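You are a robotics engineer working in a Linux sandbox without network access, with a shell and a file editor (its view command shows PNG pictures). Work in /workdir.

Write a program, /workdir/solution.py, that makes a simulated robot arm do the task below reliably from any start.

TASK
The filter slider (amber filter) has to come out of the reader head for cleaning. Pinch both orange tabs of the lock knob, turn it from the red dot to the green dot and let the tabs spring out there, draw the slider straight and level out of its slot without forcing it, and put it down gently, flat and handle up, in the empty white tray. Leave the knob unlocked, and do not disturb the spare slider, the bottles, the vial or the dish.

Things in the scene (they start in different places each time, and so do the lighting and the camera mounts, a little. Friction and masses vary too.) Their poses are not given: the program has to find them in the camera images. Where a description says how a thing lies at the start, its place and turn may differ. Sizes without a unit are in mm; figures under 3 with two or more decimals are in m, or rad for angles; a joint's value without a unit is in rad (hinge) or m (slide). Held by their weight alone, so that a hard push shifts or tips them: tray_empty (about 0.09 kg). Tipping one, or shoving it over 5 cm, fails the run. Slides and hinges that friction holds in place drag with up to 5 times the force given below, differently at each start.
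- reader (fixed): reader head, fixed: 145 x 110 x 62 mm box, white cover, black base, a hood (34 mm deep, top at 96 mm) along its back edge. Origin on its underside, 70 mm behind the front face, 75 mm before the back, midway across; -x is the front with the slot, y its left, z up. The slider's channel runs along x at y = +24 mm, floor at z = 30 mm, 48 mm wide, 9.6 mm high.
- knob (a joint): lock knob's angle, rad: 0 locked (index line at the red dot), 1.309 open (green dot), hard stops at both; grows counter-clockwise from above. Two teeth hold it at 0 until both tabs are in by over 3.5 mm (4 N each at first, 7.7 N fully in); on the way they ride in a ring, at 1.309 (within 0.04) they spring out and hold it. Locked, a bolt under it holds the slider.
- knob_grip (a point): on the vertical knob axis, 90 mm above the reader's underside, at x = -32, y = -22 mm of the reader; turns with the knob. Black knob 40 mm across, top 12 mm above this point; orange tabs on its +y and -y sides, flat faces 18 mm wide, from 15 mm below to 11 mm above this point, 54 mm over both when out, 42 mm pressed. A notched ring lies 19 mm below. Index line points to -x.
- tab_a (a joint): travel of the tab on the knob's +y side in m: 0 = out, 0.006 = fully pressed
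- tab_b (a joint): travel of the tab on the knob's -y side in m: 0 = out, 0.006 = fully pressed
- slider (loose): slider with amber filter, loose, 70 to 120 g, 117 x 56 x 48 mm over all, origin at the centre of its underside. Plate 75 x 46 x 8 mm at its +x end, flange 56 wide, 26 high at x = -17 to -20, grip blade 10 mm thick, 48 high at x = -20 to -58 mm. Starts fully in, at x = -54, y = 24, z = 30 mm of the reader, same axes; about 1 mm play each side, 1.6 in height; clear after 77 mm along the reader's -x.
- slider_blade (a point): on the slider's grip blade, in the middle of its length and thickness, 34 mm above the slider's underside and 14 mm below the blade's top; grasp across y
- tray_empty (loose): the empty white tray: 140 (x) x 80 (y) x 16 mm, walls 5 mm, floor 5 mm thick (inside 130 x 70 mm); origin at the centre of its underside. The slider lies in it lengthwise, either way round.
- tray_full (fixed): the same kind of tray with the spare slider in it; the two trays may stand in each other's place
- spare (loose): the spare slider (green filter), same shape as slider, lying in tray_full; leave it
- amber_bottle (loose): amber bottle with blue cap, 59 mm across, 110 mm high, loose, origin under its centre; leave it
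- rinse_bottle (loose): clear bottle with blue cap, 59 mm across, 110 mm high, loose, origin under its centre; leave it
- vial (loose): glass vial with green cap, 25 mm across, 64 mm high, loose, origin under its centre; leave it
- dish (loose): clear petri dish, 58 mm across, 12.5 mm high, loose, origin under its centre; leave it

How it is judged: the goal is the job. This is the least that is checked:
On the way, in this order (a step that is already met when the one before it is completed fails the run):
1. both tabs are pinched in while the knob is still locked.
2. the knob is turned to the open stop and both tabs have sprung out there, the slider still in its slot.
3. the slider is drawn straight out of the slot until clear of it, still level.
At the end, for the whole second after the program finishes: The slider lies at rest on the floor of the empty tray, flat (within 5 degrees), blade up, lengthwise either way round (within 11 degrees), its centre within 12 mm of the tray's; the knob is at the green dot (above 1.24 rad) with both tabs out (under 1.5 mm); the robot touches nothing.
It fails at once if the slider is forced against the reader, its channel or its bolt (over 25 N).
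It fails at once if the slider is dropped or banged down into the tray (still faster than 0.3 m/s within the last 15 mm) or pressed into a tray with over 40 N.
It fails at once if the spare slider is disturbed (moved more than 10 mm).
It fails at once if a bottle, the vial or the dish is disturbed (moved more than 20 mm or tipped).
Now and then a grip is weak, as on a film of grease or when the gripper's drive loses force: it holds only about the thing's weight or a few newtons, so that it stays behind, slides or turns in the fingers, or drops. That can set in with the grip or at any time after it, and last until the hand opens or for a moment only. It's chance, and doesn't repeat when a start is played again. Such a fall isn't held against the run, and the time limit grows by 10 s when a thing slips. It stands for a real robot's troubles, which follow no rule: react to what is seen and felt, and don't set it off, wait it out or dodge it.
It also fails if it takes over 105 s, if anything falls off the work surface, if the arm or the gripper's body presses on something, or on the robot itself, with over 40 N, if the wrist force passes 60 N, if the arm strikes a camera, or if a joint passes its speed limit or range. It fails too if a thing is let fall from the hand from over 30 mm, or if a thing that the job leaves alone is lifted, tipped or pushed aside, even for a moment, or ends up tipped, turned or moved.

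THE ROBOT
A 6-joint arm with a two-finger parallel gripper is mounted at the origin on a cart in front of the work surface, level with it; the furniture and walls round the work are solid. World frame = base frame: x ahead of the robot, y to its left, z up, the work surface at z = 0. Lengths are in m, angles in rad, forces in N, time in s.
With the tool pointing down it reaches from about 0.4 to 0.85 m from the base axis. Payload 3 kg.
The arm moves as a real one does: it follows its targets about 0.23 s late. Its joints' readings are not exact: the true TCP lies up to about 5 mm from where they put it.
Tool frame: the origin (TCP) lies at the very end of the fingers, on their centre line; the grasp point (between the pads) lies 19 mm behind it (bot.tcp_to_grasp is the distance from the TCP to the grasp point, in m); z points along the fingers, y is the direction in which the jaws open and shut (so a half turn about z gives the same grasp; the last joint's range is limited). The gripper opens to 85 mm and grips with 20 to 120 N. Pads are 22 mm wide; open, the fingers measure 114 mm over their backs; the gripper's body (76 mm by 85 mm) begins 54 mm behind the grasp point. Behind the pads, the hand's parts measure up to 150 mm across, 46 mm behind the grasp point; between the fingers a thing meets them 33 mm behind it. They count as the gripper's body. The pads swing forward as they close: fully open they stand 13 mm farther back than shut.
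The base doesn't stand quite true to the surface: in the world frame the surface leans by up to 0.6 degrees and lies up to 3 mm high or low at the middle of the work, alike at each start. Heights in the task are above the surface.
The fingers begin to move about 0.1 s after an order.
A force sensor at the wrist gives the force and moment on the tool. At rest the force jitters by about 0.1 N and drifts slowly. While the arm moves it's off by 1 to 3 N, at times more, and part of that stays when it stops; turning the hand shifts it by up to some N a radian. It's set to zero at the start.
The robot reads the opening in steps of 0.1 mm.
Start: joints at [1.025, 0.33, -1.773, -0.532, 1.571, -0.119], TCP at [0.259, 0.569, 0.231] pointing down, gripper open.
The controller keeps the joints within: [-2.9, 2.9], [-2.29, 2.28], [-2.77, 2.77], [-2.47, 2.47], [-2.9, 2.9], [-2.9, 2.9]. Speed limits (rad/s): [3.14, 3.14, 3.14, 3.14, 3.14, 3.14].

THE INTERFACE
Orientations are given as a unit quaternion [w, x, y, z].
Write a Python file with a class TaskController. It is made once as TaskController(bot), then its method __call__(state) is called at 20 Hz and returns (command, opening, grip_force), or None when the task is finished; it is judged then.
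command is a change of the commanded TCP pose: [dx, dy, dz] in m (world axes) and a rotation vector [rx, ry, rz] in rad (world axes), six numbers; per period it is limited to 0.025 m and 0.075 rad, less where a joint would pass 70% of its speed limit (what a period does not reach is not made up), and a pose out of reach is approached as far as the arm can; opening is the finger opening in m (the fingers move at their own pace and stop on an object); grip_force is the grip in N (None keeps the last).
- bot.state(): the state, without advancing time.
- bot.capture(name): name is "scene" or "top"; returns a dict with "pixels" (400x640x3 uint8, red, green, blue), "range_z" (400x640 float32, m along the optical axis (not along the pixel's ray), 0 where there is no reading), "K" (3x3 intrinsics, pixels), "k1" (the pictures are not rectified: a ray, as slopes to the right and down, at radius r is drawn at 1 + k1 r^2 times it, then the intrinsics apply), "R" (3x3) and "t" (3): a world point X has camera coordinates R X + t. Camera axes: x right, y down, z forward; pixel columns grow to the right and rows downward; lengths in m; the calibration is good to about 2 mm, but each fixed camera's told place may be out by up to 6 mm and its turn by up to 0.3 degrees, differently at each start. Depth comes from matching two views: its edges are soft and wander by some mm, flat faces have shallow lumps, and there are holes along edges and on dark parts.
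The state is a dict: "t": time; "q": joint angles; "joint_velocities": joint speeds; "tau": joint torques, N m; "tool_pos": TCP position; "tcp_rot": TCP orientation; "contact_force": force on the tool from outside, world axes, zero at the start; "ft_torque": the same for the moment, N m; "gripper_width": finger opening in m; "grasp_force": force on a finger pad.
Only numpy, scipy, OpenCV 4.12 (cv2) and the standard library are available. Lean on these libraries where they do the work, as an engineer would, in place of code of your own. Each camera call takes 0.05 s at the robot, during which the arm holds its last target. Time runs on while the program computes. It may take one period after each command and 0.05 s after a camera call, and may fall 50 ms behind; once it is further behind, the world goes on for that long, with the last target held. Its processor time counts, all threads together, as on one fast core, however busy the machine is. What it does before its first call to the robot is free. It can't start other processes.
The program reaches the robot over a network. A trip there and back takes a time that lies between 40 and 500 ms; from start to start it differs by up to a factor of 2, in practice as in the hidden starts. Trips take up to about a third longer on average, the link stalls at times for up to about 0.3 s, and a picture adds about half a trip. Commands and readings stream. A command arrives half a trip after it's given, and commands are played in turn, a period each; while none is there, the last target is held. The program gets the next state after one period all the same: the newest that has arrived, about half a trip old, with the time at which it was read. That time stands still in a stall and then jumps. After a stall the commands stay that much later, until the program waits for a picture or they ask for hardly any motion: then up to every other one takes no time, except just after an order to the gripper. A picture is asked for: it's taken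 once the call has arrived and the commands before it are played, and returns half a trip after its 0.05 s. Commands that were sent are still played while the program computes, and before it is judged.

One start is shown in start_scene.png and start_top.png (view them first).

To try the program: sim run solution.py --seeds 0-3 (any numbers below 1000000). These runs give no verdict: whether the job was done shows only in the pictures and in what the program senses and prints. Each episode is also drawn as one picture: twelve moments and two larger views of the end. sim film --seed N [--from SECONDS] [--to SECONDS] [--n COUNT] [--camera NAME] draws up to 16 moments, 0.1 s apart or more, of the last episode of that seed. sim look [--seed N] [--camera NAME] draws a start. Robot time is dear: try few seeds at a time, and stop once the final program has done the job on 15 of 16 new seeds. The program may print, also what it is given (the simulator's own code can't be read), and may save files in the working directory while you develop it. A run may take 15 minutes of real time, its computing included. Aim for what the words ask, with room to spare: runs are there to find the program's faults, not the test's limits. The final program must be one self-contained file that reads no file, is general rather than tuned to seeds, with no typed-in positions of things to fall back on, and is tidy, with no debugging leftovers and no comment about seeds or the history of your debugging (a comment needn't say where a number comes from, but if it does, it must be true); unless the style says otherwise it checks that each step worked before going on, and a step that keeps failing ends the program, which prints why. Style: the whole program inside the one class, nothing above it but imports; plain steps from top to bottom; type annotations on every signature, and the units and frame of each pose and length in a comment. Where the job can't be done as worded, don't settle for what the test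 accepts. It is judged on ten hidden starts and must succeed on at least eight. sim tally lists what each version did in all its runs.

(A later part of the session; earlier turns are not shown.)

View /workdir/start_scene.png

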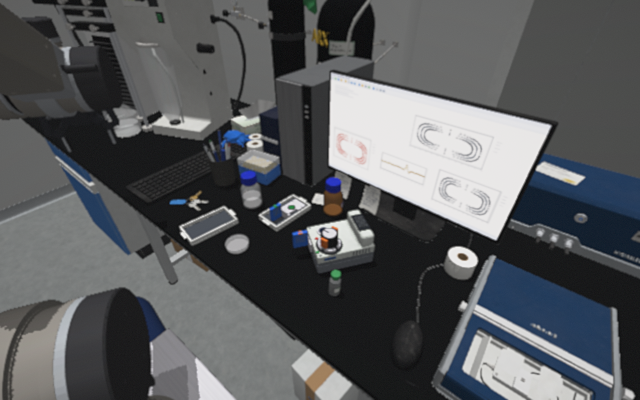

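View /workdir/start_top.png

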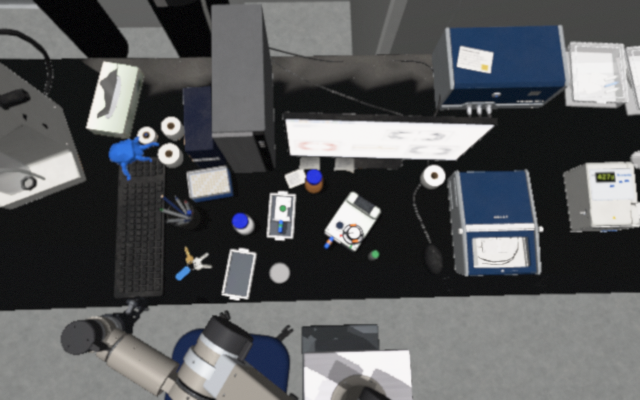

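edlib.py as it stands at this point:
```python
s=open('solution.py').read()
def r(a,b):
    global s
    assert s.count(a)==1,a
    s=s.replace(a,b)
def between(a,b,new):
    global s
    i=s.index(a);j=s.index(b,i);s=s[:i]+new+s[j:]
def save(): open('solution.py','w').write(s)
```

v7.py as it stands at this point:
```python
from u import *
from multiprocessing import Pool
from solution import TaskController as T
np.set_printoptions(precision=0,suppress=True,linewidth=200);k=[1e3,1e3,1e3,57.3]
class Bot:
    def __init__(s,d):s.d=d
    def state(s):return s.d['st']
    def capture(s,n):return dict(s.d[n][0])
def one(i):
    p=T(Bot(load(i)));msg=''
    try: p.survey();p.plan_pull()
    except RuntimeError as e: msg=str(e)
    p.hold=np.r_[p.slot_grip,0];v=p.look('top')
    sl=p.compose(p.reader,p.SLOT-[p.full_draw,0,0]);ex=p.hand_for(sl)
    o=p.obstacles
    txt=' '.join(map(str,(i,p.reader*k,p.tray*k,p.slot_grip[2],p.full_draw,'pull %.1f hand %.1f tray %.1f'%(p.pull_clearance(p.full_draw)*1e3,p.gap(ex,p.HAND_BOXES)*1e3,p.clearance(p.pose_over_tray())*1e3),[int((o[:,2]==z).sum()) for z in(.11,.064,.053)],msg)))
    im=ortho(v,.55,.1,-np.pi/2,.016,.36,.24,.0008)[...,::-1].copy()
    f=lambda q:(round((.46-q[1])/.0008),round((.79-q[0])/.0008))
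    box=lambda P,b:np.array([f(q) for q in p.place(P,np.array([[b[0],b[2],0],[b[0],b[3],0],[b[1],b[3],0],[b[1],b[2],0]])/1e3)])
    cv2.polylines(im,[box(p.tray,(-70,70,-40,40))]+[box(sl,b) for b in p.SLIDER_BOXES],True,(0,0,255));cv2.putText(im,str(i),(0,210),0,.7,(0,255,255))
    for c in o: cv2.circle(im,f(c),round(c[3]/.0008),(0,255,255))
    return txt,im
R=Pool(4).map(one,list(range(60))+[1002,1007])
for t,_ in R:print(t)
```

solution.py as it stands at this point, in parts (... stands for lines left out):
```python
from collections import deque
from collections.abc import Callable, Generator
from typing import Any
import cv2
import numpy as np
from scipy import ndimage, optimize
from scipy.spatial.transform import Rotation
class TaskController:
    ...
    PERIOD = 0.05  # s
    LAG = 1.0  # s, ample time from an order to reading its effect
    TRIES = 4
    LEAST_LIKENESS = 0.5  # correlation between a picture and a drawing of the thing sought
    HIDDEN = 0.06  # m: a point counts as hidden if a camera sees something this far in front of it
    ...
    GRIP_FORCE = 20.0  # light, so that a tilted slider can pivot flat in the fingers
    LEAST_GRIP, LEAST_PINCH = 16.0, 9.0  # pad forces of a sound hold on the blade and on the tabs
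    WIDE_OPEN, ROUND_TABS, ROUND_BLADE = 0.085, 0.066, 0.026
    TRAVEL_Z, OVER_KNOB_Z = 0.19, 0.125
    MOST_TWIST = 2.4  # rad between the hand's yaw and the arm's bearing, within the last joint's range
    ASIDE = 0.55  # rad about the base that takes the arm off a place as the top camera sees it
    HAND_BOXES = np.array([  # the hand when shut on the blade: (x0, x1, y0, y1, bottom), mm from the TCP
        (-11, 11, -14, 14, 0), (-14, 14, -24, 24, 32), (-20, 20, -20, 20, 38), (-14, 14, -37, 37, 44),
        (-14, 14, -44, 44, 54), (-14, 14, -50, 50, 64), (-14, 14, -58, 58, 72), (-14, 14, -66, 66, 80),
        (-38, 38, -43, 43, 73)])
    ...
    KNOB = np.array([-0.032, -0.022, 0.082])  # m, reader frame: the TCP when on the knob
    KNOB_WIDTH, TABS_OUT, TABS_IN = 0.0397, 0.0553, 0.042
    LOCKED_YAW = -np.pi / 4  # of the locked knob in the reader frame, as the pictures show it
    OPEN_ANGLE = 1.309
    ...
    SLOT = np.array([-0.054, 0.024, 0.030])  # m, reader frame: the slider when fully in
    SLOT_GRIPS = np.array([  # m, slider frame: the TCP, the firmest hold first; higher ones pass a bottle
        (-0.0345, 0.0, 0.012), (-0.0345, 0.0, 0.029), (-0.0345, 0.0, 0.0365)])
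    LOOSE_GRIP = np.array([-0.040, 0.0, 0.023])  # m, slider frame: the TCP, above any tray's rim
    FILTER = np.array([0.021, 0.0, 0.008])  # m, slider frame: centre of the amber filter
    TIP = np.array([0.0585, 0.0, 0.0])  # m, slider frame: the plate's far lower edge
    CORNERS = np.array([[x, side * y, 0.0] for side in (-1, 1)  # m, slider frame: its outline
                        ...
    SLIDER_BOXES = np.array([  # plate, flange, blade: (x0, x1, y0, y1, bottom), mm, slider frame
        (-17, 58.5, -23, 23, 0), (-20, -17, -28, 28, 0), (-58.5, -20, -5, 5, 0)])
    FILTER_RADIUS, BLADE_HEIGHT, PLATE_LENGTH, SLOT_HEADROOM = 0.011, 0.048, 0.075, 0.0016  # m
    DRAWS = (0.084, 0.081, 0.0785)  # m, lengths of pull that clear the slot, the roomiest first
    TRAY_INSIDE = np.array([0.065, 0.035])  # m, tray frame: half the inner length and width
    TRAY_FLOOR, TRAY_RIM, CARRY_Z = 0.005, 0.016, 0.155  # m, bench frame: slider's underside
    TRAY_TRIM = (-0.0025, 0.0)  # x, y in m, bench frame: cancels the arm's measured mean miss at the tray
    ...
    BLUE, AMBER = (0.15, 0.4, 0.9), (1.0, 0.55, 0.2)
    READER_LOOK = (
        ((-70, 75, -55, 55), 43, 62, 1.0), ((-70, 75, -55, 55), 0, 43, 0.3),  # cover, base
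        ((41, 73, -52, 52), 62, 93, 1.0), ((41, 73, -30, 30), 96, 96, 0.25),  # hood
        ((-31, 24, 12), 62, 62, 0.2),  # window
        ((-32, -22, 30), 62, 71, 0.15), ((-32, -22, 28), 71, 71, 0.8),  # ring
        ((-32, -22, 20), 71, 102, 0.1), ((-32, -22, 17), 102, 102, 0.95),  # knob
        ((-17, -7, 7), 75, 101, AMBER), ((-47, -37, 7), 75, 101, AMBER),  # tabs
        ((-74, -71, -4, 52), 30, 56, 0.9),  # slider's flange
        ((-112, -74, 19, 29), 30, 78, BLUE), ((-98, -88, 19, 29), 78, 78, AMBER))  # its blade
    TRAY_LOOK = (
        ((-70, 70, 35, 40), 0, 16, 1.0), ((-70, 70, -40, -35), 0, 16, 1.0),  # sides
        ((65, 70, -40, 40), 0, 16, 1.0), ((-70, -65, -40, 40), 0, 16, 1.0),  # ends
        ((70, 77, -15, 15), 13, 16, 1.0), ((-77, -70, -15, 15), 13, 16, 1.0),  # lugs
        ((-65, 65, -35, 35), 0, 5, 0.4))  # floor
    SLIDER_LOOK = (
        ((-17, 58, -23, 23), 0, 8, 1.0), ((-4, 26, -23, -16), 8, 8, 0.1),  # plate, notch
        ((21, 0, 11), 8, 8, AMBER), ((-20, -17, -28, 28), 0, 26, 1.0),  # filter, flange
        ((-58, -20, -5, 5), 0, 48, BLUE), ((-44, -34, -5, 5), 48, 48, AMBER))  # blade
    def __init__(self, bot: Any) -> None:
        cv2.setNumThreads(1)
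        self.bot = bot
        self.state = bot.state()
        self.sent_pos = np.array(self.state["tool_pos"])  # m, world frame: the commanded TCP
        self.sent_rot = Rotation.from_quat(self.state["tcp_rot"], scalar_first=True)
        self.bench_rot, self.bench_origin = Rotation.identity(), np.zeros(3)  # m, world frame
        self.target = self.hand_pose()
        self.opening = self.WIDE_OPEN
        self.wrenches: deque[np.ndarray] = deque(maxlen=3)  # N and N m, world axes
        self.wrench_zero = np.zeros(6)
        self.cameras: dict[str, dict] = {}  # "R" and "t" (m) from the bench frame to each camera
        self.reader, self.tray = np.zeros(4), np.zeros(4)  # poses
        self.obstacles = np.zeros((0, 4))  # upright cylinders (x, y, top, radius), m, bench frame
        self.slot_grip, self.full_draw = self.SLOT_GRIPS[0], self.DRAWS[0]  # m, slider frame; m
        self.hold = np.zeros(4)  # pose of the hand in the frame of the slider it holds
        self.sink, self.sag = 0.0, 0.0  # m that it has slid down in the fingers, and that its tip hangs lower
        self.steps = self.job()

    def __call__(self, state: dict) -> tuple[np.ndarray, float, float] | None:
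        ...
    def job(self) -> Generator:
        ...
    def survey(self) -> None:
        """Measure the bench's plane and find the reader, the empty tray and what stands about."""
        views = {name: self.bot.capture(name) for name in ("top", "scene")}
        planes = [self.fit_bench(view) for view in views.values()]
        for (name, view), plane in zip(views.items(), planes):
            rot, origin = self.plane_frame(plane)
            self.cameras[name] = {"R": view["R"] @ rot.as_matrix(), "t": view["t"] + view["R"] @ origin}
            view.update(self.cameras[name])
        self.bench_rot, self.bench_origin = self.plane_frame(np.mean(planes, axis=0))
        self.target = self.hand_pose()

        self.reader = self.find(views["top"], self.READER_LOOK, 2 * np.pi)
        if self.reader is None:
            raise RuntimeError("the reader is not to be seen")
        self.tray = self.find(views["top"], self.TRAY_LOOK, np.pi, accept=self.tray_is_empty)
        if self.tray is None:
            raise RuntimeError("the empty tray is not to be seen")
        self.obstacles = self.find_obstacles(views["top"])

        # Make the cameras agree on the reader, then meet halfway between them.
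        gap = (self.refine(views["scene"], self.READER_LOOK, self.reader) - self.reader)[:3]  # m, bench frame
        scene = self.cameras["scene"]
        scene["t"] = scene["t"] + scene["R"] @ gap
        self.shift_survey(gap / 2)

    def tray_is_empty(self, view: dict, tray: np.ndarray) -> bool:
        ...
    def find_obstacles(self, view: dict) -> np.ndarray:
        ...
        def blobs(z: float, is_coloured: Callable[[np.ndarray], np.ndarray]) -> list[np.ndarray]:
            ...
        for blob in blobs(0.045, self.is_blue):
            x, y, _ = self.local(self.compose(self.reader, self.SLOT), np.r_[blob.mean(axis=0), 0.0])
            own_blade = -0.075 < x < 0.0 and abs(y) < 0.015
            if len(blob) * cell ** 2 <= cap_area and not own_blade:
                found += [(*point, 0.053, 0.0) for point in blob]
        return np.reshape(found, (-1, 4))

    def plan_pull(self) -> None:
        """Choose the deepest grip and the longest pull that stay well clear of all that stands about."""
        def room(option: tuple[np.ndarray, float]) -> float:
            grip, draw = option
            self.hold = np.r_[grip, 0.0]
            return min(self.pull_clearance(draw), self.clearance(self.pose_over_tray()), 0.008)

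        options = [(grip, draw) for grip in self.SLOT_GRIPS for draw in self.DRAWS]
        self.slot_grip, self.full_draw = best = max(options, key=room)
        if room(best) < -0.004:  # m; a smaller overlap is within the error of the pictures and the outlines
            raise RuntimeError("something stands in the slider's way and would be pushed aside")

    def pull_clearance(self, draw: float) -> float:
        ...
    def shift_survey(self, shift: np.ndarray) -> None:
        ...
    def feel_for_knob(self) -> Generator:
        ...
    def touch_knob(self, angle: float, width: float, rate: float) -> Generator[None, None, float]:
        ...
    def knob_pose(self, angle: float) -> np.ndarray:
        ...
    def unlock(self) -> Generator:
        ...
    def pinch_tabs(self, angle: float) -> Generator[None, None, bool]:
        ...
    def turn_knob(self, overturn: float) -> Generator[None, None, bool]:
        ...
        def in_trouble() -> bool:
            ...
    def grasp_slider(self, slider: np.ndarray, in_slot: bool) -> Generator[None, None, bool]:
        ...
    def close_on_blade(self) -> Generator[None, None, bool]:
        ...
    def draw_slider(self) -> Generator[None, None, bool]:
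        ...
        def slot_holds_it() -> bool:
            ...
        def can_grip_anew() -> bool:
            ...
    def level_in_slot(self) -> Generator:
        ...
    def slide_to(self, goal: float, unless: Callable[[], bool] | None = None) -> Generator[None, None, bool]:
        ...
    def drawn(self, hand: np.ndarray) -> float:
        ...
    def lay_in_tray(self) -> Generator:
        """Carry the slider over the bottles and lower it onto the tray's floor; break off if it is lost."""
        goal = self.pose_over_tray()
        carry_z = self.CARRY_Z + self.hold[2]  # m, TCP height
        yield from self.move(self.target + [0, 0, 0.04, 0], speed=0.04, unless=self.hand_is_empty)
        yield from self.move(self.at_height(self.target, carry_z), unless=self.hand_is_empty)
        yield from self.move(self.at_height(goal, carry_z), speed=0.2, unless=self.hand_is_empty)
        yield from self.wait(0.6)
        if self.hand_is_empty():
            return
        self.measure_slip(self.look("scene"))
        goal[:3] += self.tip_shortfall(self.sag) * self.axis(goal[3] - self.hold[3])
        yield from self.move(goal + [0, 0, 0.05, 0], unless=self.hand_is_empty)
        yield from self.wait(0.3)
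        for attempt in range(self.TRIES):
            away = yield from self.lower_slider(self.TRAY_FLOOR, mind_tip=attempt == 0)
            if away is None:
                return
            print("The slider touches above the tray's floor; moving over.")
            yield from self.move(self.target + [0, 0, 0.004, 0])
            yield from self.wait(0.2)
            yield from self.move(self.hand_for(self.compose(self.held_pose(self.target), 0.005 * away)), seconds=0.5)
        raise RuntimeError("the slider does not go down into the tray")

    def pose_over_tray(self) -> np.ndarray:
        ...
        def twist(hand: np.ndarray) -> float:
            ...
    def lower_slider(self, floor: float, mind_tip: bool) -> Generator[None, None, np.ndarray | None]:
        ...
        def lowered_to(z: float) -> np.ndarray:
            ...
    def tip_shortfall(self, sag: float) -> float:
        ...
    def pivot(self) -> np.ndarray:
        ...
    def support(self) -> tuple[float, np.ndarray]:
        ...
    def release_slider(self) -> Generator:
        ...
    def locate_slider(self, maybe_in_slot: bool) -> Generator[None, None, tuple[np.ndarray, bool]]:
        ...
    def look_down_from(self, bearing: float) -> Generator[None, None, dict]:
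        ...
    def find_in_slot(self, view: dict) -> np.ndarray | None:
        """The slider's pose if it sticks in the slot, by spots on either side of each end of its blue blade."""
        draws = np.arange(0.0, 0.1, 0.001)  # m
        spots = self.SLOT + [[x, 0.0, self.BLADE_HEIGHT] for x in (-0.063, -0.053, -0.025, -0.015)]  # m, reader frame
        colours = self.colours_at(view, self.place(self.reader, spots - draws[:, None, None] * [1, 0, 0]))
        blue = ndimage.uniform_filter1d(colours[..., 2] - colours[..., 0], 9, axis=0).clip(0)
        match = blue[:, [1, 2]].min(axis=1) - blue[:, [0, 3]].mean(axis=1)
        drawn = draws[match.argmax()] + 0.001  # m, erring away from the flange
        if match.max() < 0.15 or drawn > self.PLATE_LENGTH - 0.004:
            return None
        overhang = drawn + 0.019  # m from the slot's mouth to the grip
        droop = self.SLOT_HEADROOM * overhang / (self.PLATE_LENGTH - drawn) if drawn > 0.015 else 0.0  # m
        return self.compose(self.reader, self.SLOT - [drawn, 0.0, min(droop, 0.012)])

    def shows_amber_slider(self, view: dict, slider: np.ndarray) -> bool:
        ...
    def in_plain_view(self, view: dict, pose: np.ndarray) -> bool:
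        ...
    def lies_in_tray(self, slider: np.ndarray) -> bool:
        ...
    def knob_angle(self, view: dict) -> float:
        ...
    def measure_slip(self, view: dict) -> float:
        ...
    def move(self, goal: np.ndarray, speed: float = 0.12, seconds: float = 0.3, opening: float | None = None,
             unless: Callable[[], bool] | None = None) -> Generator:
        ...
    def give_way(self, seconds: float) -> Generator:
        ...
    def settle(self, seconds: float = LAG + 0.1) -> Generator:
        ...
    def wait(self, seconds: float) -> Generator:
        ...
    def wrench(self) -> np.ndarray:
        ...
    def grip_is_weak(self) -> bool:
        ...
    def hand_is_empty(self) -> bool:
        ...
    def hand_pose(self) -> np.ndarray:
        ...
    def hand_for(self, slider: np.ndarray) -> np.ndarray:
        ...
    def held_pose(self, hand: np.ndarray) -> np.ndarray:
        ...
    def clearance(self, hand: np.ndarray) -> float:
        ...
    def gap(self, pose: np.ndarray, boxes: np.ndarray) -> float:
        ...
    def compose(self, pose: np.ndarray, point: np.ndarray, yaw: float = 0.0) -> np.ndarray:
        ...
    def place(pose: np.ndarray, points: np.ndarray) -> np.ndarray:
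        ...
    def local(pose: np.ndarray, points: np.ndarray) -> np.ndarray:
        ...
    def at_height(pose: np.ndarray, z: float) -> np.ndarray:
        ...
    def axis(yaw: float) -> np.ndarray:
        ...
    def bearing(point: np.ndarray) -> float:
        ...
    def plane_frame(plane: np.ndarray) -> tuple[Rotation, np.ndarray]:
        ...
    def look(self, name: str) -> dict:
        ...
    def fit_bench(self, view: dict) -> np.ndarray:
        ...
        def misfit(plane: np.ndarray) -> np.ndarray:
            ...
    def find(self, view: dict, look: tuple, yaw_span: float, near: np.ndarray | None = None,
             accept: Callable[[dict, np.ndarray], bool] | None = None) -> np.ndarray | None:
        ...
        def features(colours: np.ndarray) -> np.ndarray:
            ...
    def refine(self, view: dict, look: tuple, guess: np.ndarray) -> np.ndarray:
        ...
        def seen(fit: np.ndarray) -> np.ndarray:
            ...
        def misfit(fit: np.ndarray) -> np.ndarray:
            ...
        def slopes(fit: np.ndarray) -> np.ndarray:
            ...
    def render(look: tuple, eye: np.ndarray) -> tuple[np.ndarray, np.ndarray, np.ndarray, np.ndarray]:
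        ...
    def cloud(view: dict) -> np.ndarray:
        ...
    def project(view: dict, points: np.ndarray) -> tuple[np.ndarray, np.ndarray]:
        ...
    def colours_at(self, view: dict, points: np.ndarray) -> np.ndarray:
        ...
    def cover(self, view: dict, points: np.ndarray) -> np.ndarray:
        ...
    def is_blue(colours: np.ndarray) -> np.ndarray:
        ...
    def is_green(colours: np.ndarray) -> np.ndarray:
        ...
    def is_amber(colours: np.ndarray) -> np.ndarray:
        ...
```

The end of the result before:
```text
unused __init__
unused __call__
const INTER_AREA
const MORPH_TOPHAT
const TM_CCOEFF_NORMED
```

```bash
cd /workdir && sim run solution.py --seeds 1008-1015; sim tally | tail -2
```

```text
seed 1008: ran (64.62 s, 2.8 s of it while the program computed)
  peaks (forces smoothed over 0.04 s; joint_speed as a share of its limit): {'wrist_N': 20.73, 'joint_speed': 0.42}
  printed:
    Done: the slider lies in the tray and the knob is unlocked.
seed 1009: ran (85.63 s, 2.3 s of it while the program computed)
  peaks (forces smoothed over 0.04 s; joint_speed as a share of its limit): {'wrist_N': 17.66, 'joint_speed': 0.42}
  printed:
    The grip went weak in the slot; gripping again.
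    The grip went weak in the slot; gripping again.
    Done: the slider lies in the tray and the knob is unlocked.
seed 1010: ran (63.4 s, 2.03 s of it while the program computed)
  peaks (forces smoothed over 0.04 s; joint_speed as a share of its limit): {'wrist_N': 16.15, 'joint_speed': 0.42}
  printed:
    Done: the slider lies in the tray and the knob is unlocked.
seed 1011: ran (5.13 s, 2.86 s of it while the program computed)
  peaks (forces smoothed over 0.04 s; joint_speed as a share of its limit): {'wrist_N': 0.02, 'joint_speed': 0.0}
  printed:
    Stopped: something stands in the slider's way and would be pushed aside.
seed 1012: ran (68.36 s, 2.27 s of it while the program computed)
  peaks (forces smoothed over 0.04 s; joint_speed as a share of its limit): {'wrist_N': 22.34, 'joint_speed': 0.42}
  printed:
    The grip went weak in the slot; gripping again.
    Done: the slider lies in the tray and the knob is unlocked.
seed 1013: ran (63.57 s, 2.63 s of it while the program computed)
  peaks (forces smoothed over 0.04 s; joint_speed as a share of its limit): {'wrist_N': 18.07, 'joint_speed': 0.42}
  printed:
    Done: the slider lies in the tray and the knob is unlocked.
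seed 1014: ran (66.02 s, 2.92 s of it while the program computed)
  peaks (forces smoothed over 0.04 s; joint_speed as a share of its limit): {'wrist_N': 13.96, 'joint_speed': 0.42}
  printed:
    Done: the slider lies in the tray and the knob is unlocked.
seed 1015: ran (62.48 s, 2.94 s of it while the program computed)
  peaks (forces smoothed over 0.04 s; joint_speed as a share of its limit): {'wrist_N': 26.0, 'joint_speed': 0.42}
  printed:
    Done: the slider lies in the tray and the knob is unlocked.
seed 1008 drawn, picture: /workdir/pics/film_111_1008.png
seed 1009 drawn, picture: /workdir/pics/film_111_1009.png
seed 1010 drawn, picture: /workdir/pics/film_111_1010.png
seed 1012 drawn, picture: /workdir/pics/film_111_1012.png
seed 1013 drawn, picture: /workdir/pics/film_111_1013.png
seed 1014 drawn, picture: /workdir/pics/film_111_1014.png
seed 1015 drawn, picture: /workdir/pics/film_111_1015.png
8 run
version 13, dev.py: 3 runs, on seeds 18,1002,1007; peak wrist force 24 N, highest fall 0 mm, largest shift of a thing to be left alone 0 mm
version 14, solution.py as it stands: 8 runs, on seeds 1008-1015; peak wrist force 26 N, highest fall 0 mm, largest shift of a thing to be left alone 2 mm
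```

```bash
cd /workdir && cat grab.py u.py; ls; sim --help | head -30
```

```text
import pickle
class TaskController:
    def __init__(s,bot): s.bot=bot
    def __call__(s,st):
        d={'st':st,'top':[s.bot.capture('top')],'scene':[s.bot.capture('scene')]}
        fn='data/g_%d.pkl'%int(abs(d['top'][0]['t'][0])*1e7);print(fn);pickle.dump(d,open(fn,'wb'))
import pickle,numpy as np,cv2
def load(i): return pickle.load(open(f'data/s{i}.pkl','rb'))
def grid(ims,n): return np.vstack([np.hstack(ims[i:i+n]) for i in range(0,len(ims),n)])
def proj(c,X):
    P=X@c['R'].T+c['t']; s=P[...,:2]/P[...,2:]; s=s*(1+c['k1']*(s**2).sum(-1,keepdims=True))
    return s*[c['K'][0,0],c['K'][1,1]]+c['K'][:2,2]
def rays(c,uv):
    d=(uv-c['K'][:2,2])/c['K'][0,0]; s=d.copy()
    for _ in range(4): s=d/(1+c['k1']*(s**2).sum(-1,keepdims=True))
    return np.concatenate([s,np.ones_like(s[...,:1])],-1)@c['R']
def cloud(c):
    v,u=np.mgrid[:400,:640]
    return -c['R'].T@c['t']+rays(c,np.stack([u,v],-1).astype(float))*c['range_z'][...,None]
def ortho(c,x,y,yaw,z,hw,hh,res,key='pixels'):
    a,b=np.meshgrid(np.arange(-hw,hw,res),np.arange(hh,-hh,-res))
    X=np.stack([x+a*np.cos(yaw)-b*np.sin(yaw),y+a*np.sin(yaw)+b*np.cos(yaw),z+0*a],-1)
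    uv=proj(c,X).astype(np.float32)
    return cv2.remap(c[key],uv[...,0],uv[...,1],cv2.INTER_CUBIC)
data
dev.py
ed.py
edlib.py
exp.py
faults.py
g.txt
grab.py
o.txt
per.py
pics
pl.py
sol_dbg.py
solution.py
start_scene.png
start_top.png
tail.py
u.py
v.py
v2.py
v3.py
v4.py
v5.py
v6.py
v7.py
usage: sim [-h] {run,look,film,tally} ...

positional arguments:
  {run,look,film,tally}

options:
  -h, --help            show this help message and exit
```

```bash
cd /workdir && sim run grab.py --seeds 1008-1015 > g.txt; python3 - <<'E'
import re,os
for m in re.finditer(r'seed (\d+): ran.*?(data/g_\d+.pkl)',open('g.txt').read(),re.S): os.rename(m[2],f'data/s{m[1]}.pkl')
E
sed -i 's/list(range(60))+\[1002,1007\])/range(1008,1016))/' v7.py; echo "cv2.imwrite('pics/a.png',grid([r[1] for r in R],2))" >> v7.py; python3 v7.py
```

View /workdir/pics/a.png

```text
1008 [ 516. -124.    0.  -26.] [553. 249.   0. -12.] 0.0365 0.0785 pull 5.9 hand 37.5 tray 109.4 [2, 1, 537] 
1009 [505.  -2.   0. -48.] [396. 333.   0. -18.] 0.0365 0.0785 pull 0.5 hand 11.7 tray 94.7 [2, 1, 329] 
1010 [566.  35.   0. -27.] [597. 261.   0.  15.] 0.012 0.084 pull 19.4 hand 19.4 tray 34.4 [2, 1, 357] 
1011 [571.  34.   0. -55.] [694. 171.   0.  -6.] 0.0365 0.081 pull -9.5 hand 1.8 tray 63.4 [1, 1, 565] something stands in the slider's way and would be pushed aside
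1012 [590. -39.   0. -30.] [534. 158.   0. -12.] 0.012 0.084 pull 56.7 hand 60.3 tray 63.8 [2, 1, 440] 
1013 [ 571. -130.    0.  -44.] [417. 352.   0. -17.] 0.012 0.084 pull 69.2 hand 88.5 tray 107.3 [2, 1, 505] 
1014 [531.  17.   0. -26.] [528. 348.   0.  -1.] 0.012 0.084 pull 33.9 hand 33.9 tray 46.1 [3, 1, 1064] 
1015 [506.  23.   0. -54.] [489. 362.   0. -15.] 0.012 0.084 pull 82.1 hand 85.9 tray 45.3 [2, 1, 332]
```

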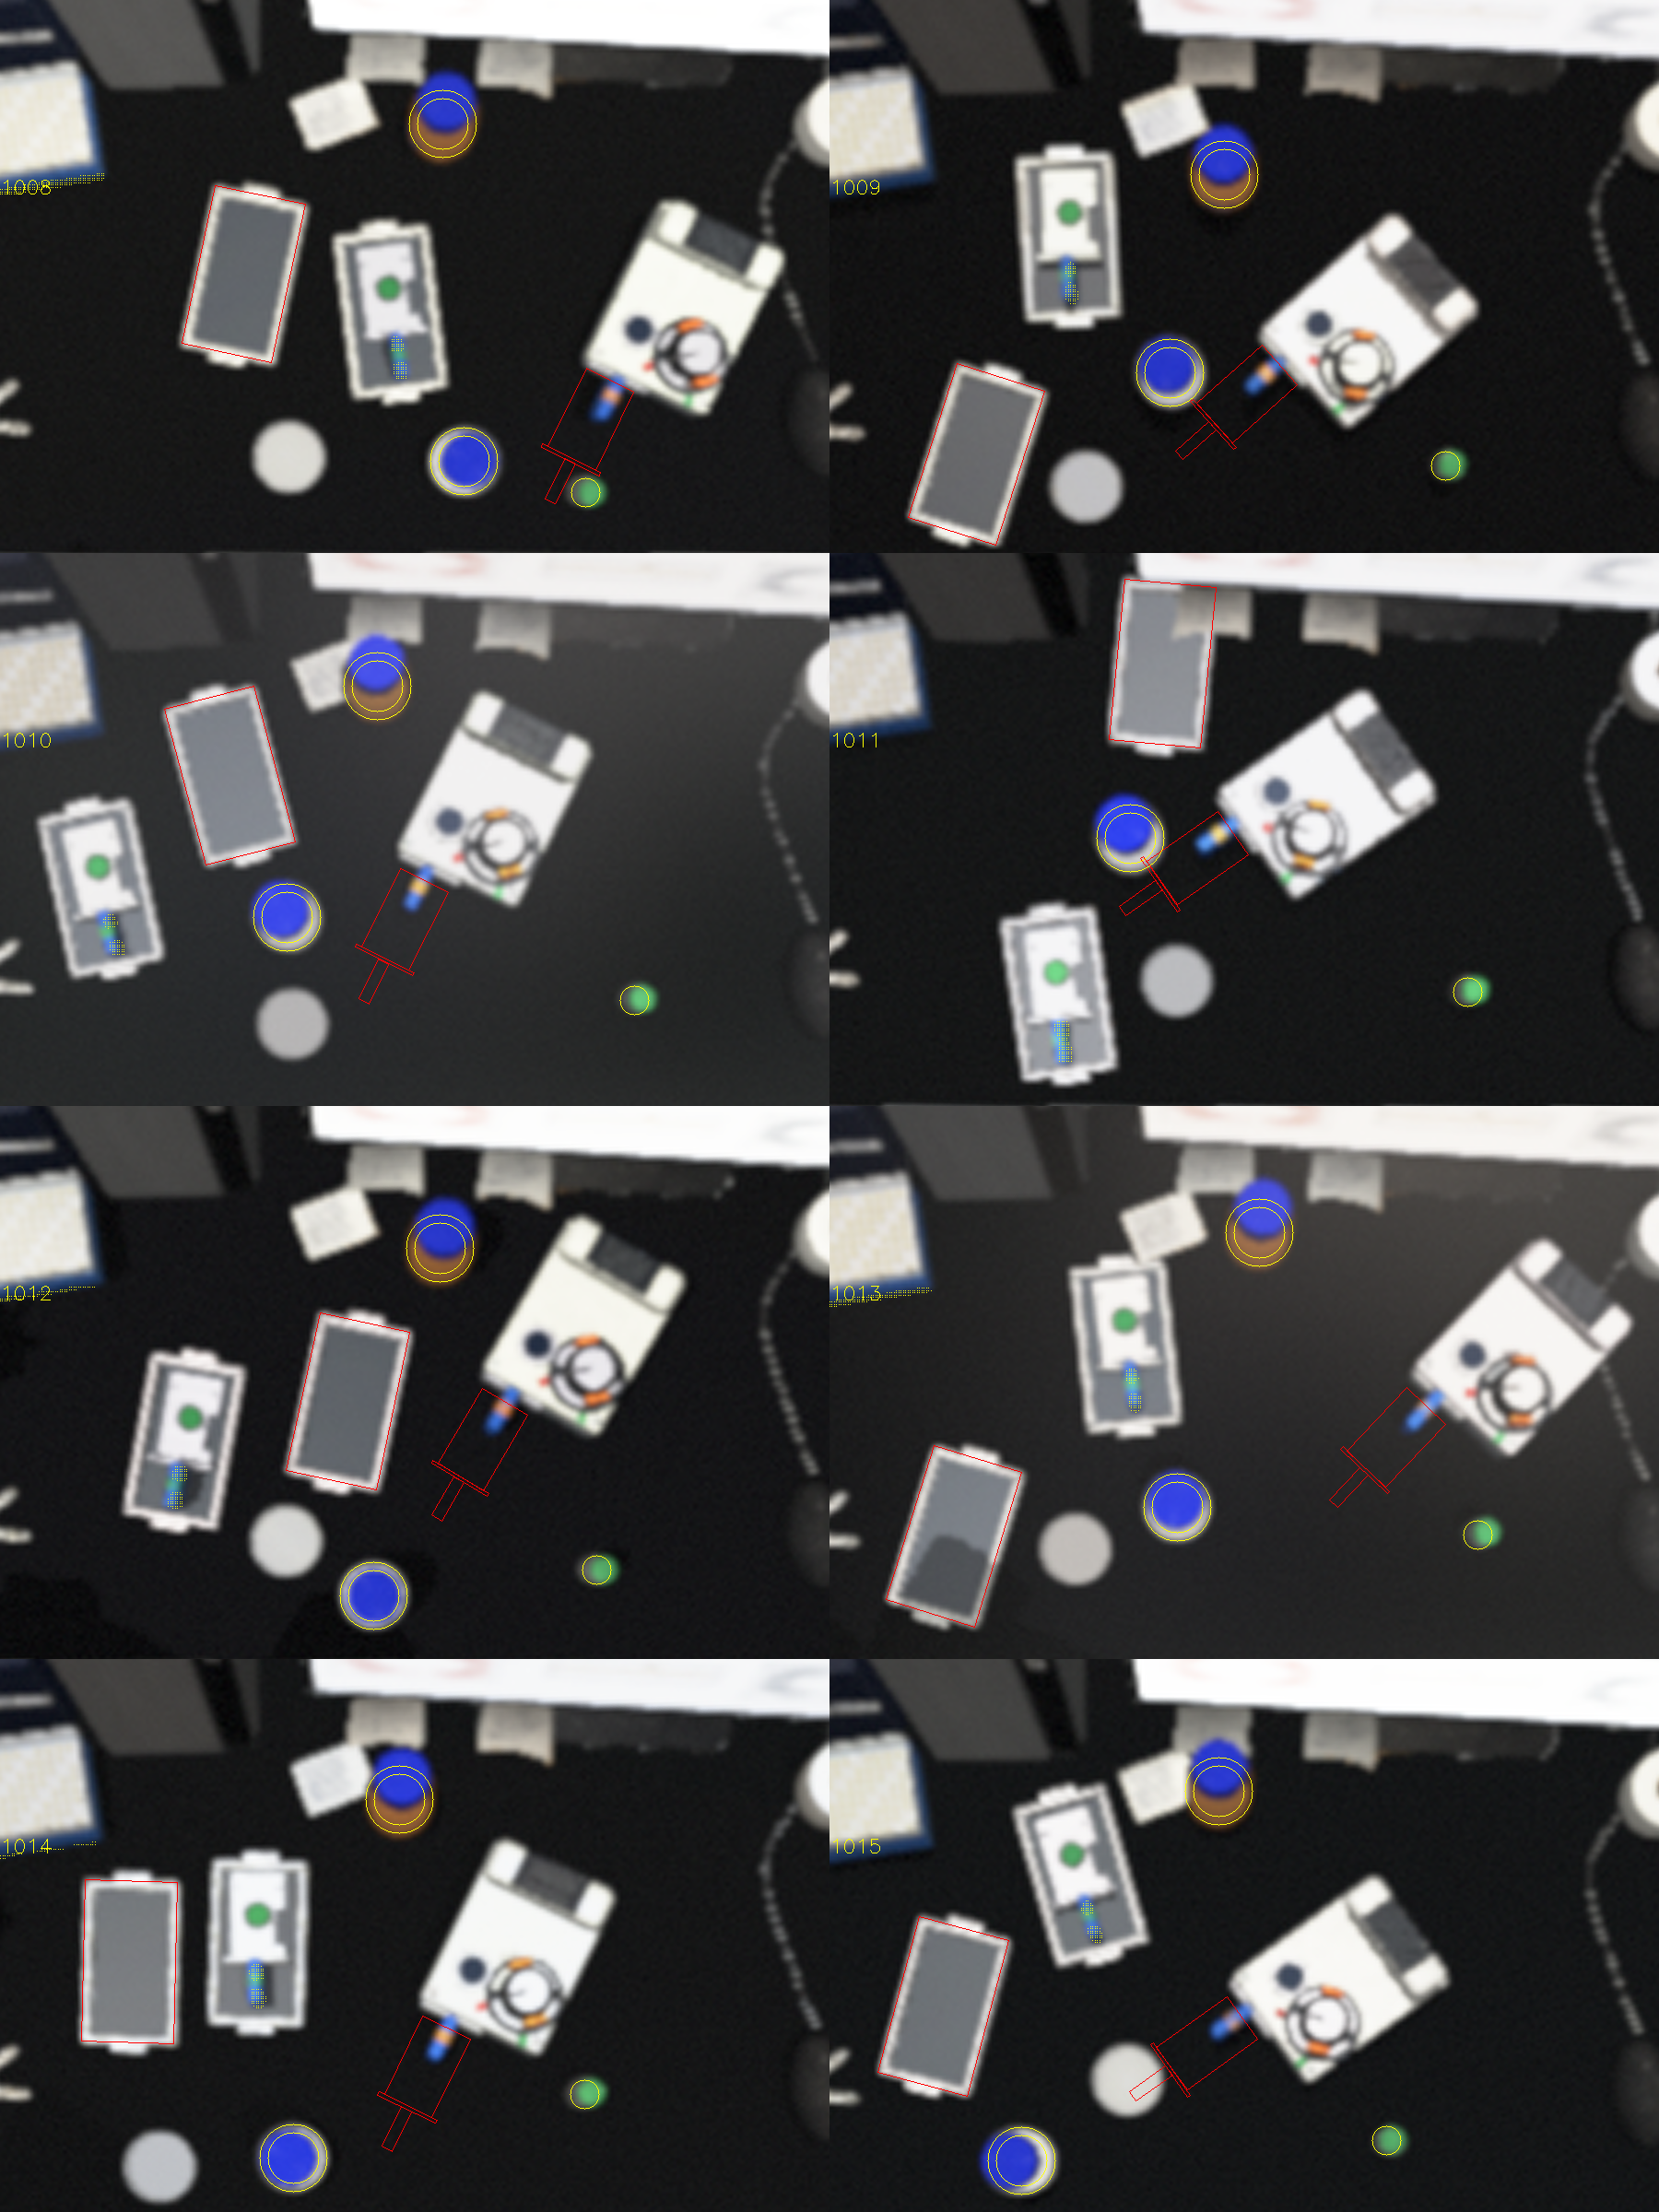

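```bash
cd /workdir && cat > v8.py <<'E'
from u import *
from multiprocessing import Pool
from solution import TaskController as T
np.set_printoptions(precision=0,suppress=True,linewidth=200);k=[1e3,1e3,1e3,57.3]
class Bot:
    def __init__(s,d):s.d=d
    def state(s):return s.d['st']
    def capture(s,n):return dict(s.d[n][0])
def one(i):
    p=T(Bot(load(i)));p.survey();rooms=[]
    for g in p.SLOT_GRIPS:
        p.hold=np.r_[g,0]
        for d in p.DRAWS: rooms.append(min(p.pull_clearance(d),p.clearance(p.pose_over_tray()),.008))
    rooms=np.array(rooms)
    return i,p.tray*k,p.reader*k,rooms*1e3,rooms.argmax(),rooms.round(3).argmax()
R=Pool(4).map(one,list(range(60))+[1002,1007]+list(range(1008,1016)))
for r in sorted(R,key=lambda r:-r[1][0])[:14]:print(r[:3])
np.set_printoptions(precision=1)
for r in R:
    if r[3][0]<8:print(r[0],*r[3:])
for i in (1011,1007,3):
  p=T(Bot(load(i)));p.survey()
  for n in('top','scene'):
    P=p.cloud(p.look(n));P=P[(P[:,0]>.55)&(P[:,0]<1)]
    print(i,n)
    for z in np.arange(.06,.5,.04):
        print('%.2f'%z,[int(np.percentile(q[:,0],10)*1e3) if len(q:=P[(abs(P[:,2]-z)<.02)&(abs(P[:,1]-y)<.025)])>5 else 0 for y in np.arange(0,.5,.05)])
E
python3 v8.py
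```

```text
(1011, array([694., 171.,   0.,  -6.]), array([571.,  34.,   0., -55.]))
(1, array([659., 164.,   0.,   2.]), array([588., -89.,   0., -28.]))
(14, array([645., 147.,   0., -18.]), array([541.,  38.,   0., -30.]))
(1007, array([643., 152.,   0.,  -1.]), array([495.,  58.,   0., -51.]))
(54, array([642., 189.,   0.,   9.]), array([556.,  20.,   0., -39.]))
(51, array([636., 153.,   0.,  12.]), array([622., -49.,   0., -51.]))
(26, array([629., 169.,   0.,  -7.]), array([493.,  21.,   0., -35.]))
(49, array([629., 264.,   0.,   5.]), array([591.,  22.,   0., -38.]))
(45, array([628., 219.,   0.,  14.]), array([578.,  58.,   0., -32.]))
(19, array([624., 171.,   0.,  -2.]), array([598.,  13.,   0., -55.]))
(47, array([624., 149.,   0.,  12.]), array([500.,  16.,   0., -54.]))
(28, array([619., 300.,   0.,  13.]), array([547.,  86.,   0., -56.]))
(10, array([617., 197.,   0.,  -7.]), array([628., -53.,   0., -53.]))
(11, array([609., 236.,   0.,   1.]), array([570.,  61.,   0., -57.]))
6 [-3.1 -0.1  2.4 -3.1 -0.1  2.4 -3.1 -0.1  2.4] 2 2
7 [-0.   0.7  1.6  8.   8.   8.   8.   8.   8. ] 3 3
14 [5.8 5.8 5.8 8.  8.  8.  8.  8.  8. ] 3 3
18 [-7.3 -5.2 -3.3 -2.   1.   3.5 -0.3  1.8  3.7] 8 5
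21 [3.7 6.7 8.  3.7 6.7 8.  3.7 6.7 8. ] 2 2
22 [7.3 7.5 8.  7.3 7.5 8.  8.  8.  8. ] 2 1
23 [-1.8  1.2  3.7  2.2  4.8  7.   8.   8.   8. ] 6 6
28 [-29.5 -29.5 -29.5 -29.5 -29.5 -29.5 -29.5 -29.5 -29.5] 0 0
29 [2.4 2.4 2.4 8.  8.  8.  8.  8.  8. ] 3 3
49 [-15.6 -13.1 -10.9 -15.6 -13.1 -10.9 -15.6 -13.1 -10.9] 2 2
54 [4.5 4.5 4.5 8.  8.  8.  8.  8.  8. ] 3 3
56 [-29.5 -29.5 -29.5 -29.5 -29.5 -29.5 -29.5 -29.5 -29.5] 0 0
1002 [-13.6 -10.6  -8.1  -8.2  -6.1  -4.2   3.3   4.5   5.7] 8 8
1008 [-2.7 -2.7 -2.7 -2.7 -2.7 -2.7  0.4  3.4  5.9] 8 8
1009 [-14.5 -14.5 -14.5  -1.5  -1.5  -1.5   0.5   0.5   0.5] 8 6
1011 [-22.5 -22.5 -22.5 -11.5 -11.5 -11.5  -9.5  -9.5  -9.5] 7 6
1011 top
0.06 [556, 568, 556, 723, 555, 716, 716, 713, 642, 634]
0.10 [577, 552, 733, 731, 551, 716, 717, 713, 725, 720]
0.14 [728, 733, 735, 732, 736, 716, 718, 715, 724, 721]
0.18 [727, 731, 736, 734, 738, 718, 718, 715, 724, 723]
0.22 [726, 727, 734, 736, 742, 718, 716, 712, 740, 747]
0.26 [727, 726, 735, 736, 740, 718, 716, 712, 751, 0]
0.30 [727, 728, 736, 735, 740, 719, 716, 712, 737, 0]
0.34 [724, 732, 735, 736, 740, 741, 738, 735, 0, 0]
0.38 [724, 732, 735, 737, 738, 0, 0, 0, 0, 0]
0.42 [0, 0, 0, 0, 0, 0, 0, 0, 0, 0]
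0.46 [0, 0, 0, 0, 0, 0, 0, 0, 0, 0]
1011 scene
0.06 [556, 571, 556, 723, 552, 717, 714, 711, 634, 628]
0.10 [583, 558, 734, 734, 555, 719, 716, 713, 723, 723]
0.14 [730, 732, 734, 736, 743, 718, 714, 711, 722, 722]
0.18 [730, 732, 735, 738, 741, 717, 711, 716, 726, 726]
0.22 [729, 732, 734, 735, 737, 719, 713, 713, 729, 730]
0.26 [730, 732, 734, 735, 739, 716, 713, 712, 728, 0]
0.30 [729, 731, 734, 736, 737, 719, 714, 713, 730, 0]
0.34 [729, 731, 735, 736, 739, 723, 717, 719, 744, 0]
0.38 [731, 733, 734, 737, 739, 0, 0, 0, 0, 0]
0.42 [0, 0, 0, 0, 0, 0, 0, 0, 0, 0]
0.46 [0, 0, 0, 0, 0, 0, 0, 0, 0, 0]
1007 top
0.06 [653, 553, 724, 724, 747, 713, 709, 641, 636, 632]
0.10 [556, 553, 732, 733, 743, 713, 708, 709, 723, 723]
0.14 [722, 725, 729, 735, 740, 712, 709, 711, 725, 723]
0.18 [721, 726, 730, 735, 735, 710, 710, 713, 729, 724]
0.22 [722, 728, 733, 734, 736, 710, 710, 711, 742, 748]
0.26 [726, 729, 732, 733, 737, 711, 709, 710, 792, 0]
0.30 [727, 729, 731, 733, 736, 712, 709, 710, 0, 0]
0.34 [728, 729, 730, 732, 736, 734, 734, 733, 0, 0]
0.38 [729, 729, 730, 732, 737, 0, 0, 0, 0, 0]
0.42 [0, 0, 0, 0, 0, 0, 0, 0, 0, 0]
0.46 [0, 0, 0, 0, 0, 0, 0, 0, 0, 0]
1007 scene
0.06 [647, 585, 719, 722, 762, 714, 712, 647, 636, 567]
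0.10 [724, 559, 730, 731, 737, 717, 712, 710, 721, 575]
0.14 [725, 728, 729, 734, 737, 715, 710, 710, 726, 724]
0.18 [725, 727, 731, 732, 735, 714, 711, 711, 723, 721]
0.22 [725, 727, 731, 733, 738, 714, 712, 712, 728, 728]
0.26 [725, 729, 730, 735, 734, 715, 712, 711, 731, 0]
0.30 [725, 729, 731, 735, 738, 716, 712, 712, 0, 0]
0.34 [725, 728, 731, 733, 738, 719, 715, 713, 768, 0]
0.38 [727, 729, 732, 732, 740, 0, 0, 0, 0, 0]
0.42 [0, 0, 0, 0, 0, 0, 0, 0, 0, 0]
0.46 [0, 0, 0, 0, 0, 0, 0, 0, 0, 0]
3 top
0.06 [556, 647, 717, 721, 744, 713, 706, 708, 640, 629]
0.10 [642, 652, 732, 733, 551, 713, 708, 709, 723, 718]
0.14 [723, 728, 731, 729, 733, 714, 709, 710, 726, 719]
0.18 [723, 727, 729, 728, 732, 715, 708, 711, 726, 724]
0.22 [725, 726, 727, 729, 733, 712, 707, 710, 739, 741]
0.26 [723, 725, 727, 728, 737, 712, 706, 710, 776, 0]
0.30 [722, 724, 727, 731, 736, 711, 705, 710, 766, 0]
0.34 [723, 725, 728, 732, 738, 735, 731, 733, 0, 0]
0.38 [726, 729, 732, 733, 740, 0, 0, 0, 0, 0]
0.42 [0, 0, 0, 0, 0, 0, 0, 0, 0, 0]
0.46 [0, 0, 0, 0, 0, 0, 0, 0, 0, 0]
3 scene
0.06 [570, 639, 661, 719, 562, 717, 711, 646, 635, 619]
0.10 [640, 677, 730, 731, 556, 715, 713, 710, 721, 563]
0.14 [726, 728, 732, 735, 739, 716, 713, 711, 724, 720]
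0.18 [724, 728, 732, 733, 739, 717, 711, 709, 722, 721]
0.22 [726, 728, 731, 730, 739, 714, 710, 712, 725, 728]
0.26 [727, 728, 733, 734, 737, 715, 711, 711, 730, 0]
0.30 [725, 728, 733, 734, 739, 715, 711, 711, 0, 0]
0.34 [727, 727, 731, 733, 737, 719, 713, 715, 783, 0]
0.38 [727, 729, 733, 733, 737, 0, 0, 0, 0, 0]
0.42 [0, 0, 0, 0, 0, 0, 0, 0, 0, 0]
0.46 [0, 0, 0, 0, 0, 0, 0, 0, 0, 0]
```

```bash
cd /workdir && cp solution.py v14_solution.txt && python3 - <<'E'
from edlib import *
r("""        self.slot_grip, self.full_draw = self.SLOT_GRIPS[0]""","""        self.setback = np.zeros(4)  # pose offset, m, bench frame: from the tray to where the slider comes down
        self.slot_grip, self.full_draw = self.SLOT_GRIPS[0]""")
r("""        self.obstacles = self.find_obstacles(views["top"])
""","""        self.obstacles = self.find_obstacles(views["top"])
        self.setback[:3] = -self.overhang(views["top"]) * self.axis(self.tray[3])
""")
r("""    def plan_pull(self)""",'''    def overhang(self, view: dict) -> float:
        """How far (m) furniture above the tray's far end reaches into the slider's way down, with a margin."""
        reach = self.TIP[0] + 0.02  # m, tray frame
        x, y, z = self.local(self.tray, self.cloud(view)).T  # m, tray frame
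        above = x[(x > 0.0) & (x < reach) & (np.abs(y) < 0.04) & (z > 0.125) & (z < 0.25)]
        return float(reach - np.percentile(above, 10)) if len(above) > 30 else 0.0

    def plan_pull(self)''')
r("""            return min(self.pull_clearance(draw), self.clearance(self.pose_over_tray()), 0.008)
""","""            at_tray = [self.clearance(self.pose_over_tray() + offset) for offset in (0.0, self.setback)]
            return round(min(self.pull_clearance(draw), *at_tray, 0.008), 3)  # m
""")
r("room(best) < -0.004","room(best) < -0.002")
r("self.move(self.at_height(goal, carry_z), speed=0.2,","self.move(self.at_height(goal + self.setback, carry_z), speed=0.2,")
r("""        yield from self.move(goal + [0, 0, 0.05, 0], unless=self.hand_is_empty)
""","""        yield from self.move(goal + self.setback + [0, 0, 0.05, 0], unless=self.hand_is_empty)
        if self.setback.any():
            over_rim = goal + [0, 0, 0.025 + self.sink + self.sag, 0]
            for pose in (over_rim + self.setback, over_rim):
                yield from self.move(pose, speed=0.04, unless=self.hand_is_empty)
""")
r("""        overhang = drawn + 0.019  # m from the slot's mouth to the grip
        droop = self.SLOT_HEADROOM * overhang /""","""        lever = drawn + 0.019  # m from the slot's mouth to the grip
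        droop = self.SLOT_HEADROOM * lever /""")
save()
E
awk 'length>120' solution.py
cat > v9.py <<'E'
exec(open('v8.py').read().split('def one')[0])
def one(i):
    p=T(Bot(load(i)));p.survey();m=''
    try:p.plan_pull()
    except RuntimeError as e:m='REFUSED'
    return i,p.tray*k,p.setback*1e3,p.slot_grip[2],p.full_draw,m
for r in Pool(4).map(one,list(range(60))+[1002,1007]+list(range(1008,1016))):
    if r[2].any() or r[3]>.013 or r[5]:print(*r)
p=T(Bot(load(1011)));p.survey();P=p.cloud(p.look('scene'));P=P[(P[:,0]>.715)&(P[:,0]<.745)&(P[:,1]>.0)&(P[:,1]<.2)]
print(np.histogram(P[:,2],np.arange(.02,.12,.01)))
E
python3 v9.py
```

```text
1 [659. 164.   0.   2.] [-6. -0. -0.  0.] 0.012 0.084 
7 [567. 249.   0.  -9.] [-0.  0. -0.  0.] 0.029 0.084 
14 [645. 147.   0. -18.] [-0.  0. -0.  0.] 0.029 0.084 
18 [571. 266.   0.   9.] [-0. -0. -0.  0.] 0.029 0.0785 
23 [598. 169.   0.  -6.] [-0.  0. -0.  0.] 0.0365 0.084 
28 [619. 300.   0.  13.] [-0. -0. -0.  0.] 0.012 0.084 REFUSED
29 [545. 140.   0.   5.] [-0. -0. -0.  0.] 0.029 0.084 
49 [629. 264.   0.   5.] [-0. -0. -0.  0.] 0.012 0.0785 REFUSED
54 [642. 189.   0.   9.] [-0. -0. -0.  0.] 0.029 0.084 
56 [526. 332.   0.   4.] [-0. -0. -0.  0.] 0.012 0.084 REFUSED
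1002 [526. 312.   0.  -6.] [-0.  0. -0.  0.] 0.0365 0.0785 
1008 [553. 249.   0. -12.] [-0.  0. -0.  0.] 0.0365 0.0785 
1009 [396. 333.   0. -18.] [-0.  0. -0.  0.] 0.0365 0.084 
1011 [694. 171.   0.  -6.] [-37.   4.  -0.   0.] 0.0365 0.084 REFUSED
(array([ 50,  78, 118, 108, 101,  86,  90, 110, 141]), array([0., 0., 0., 0., 0., 0., 0., 0., 0., 0.]))
```

```bash
cd /workdir && sed 's/room(best) < -0.002/room(best) < -0.02/' solution.py | cat - tail.py > dev.py; sim run dev.py --seeds 1011; sim tally | tail -2
```

```text
seed 1011: ran (63.63 s, 2.52 s of it while the program computed)
  peaks (forces smoothed over 0.04 s; joint_speed as a share of its limit): {'wrist_N': 17.78, 'joint_speed': 0.42}
  printed:
    id 571_95 [571.4  33.8   0.  -54.9] [694.4 171.1   0.   -5.6]
    in tray [ 2.  -2.5] 13.1 traymoved [-0.  -0.1  0.  -0.2] felt [-0.5  0.1]
    Done: the slider lies in the tray and the knob is unlocked.
    grip36 draw84.0 feel_f@0 unlock@18 grasp_@26 draw_s@33 [lag-0.08 sink1.1 sag0.5] lay_in@40 [lag-0.42 sink0.1 sag3.2] z6.7 releas@56 locate@57 end@61
    {'feel_f': 18, 'unlock': 14, 'grasp_': 3, 'draw_s': 1, 'lay_in': 7, 'releas': 9, 'locate': 3, 'end': 1}
seed 1011 drawn, picture: /workdir/pics/film_120_1011.png
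1 run
version 15, dev.py: 1 runs, on seeds 1011; peak wrist force 18 N, highest fall 0 mm, largest shift of a thing to be left alone 19 mm
The program as it stands hasn't run.
```

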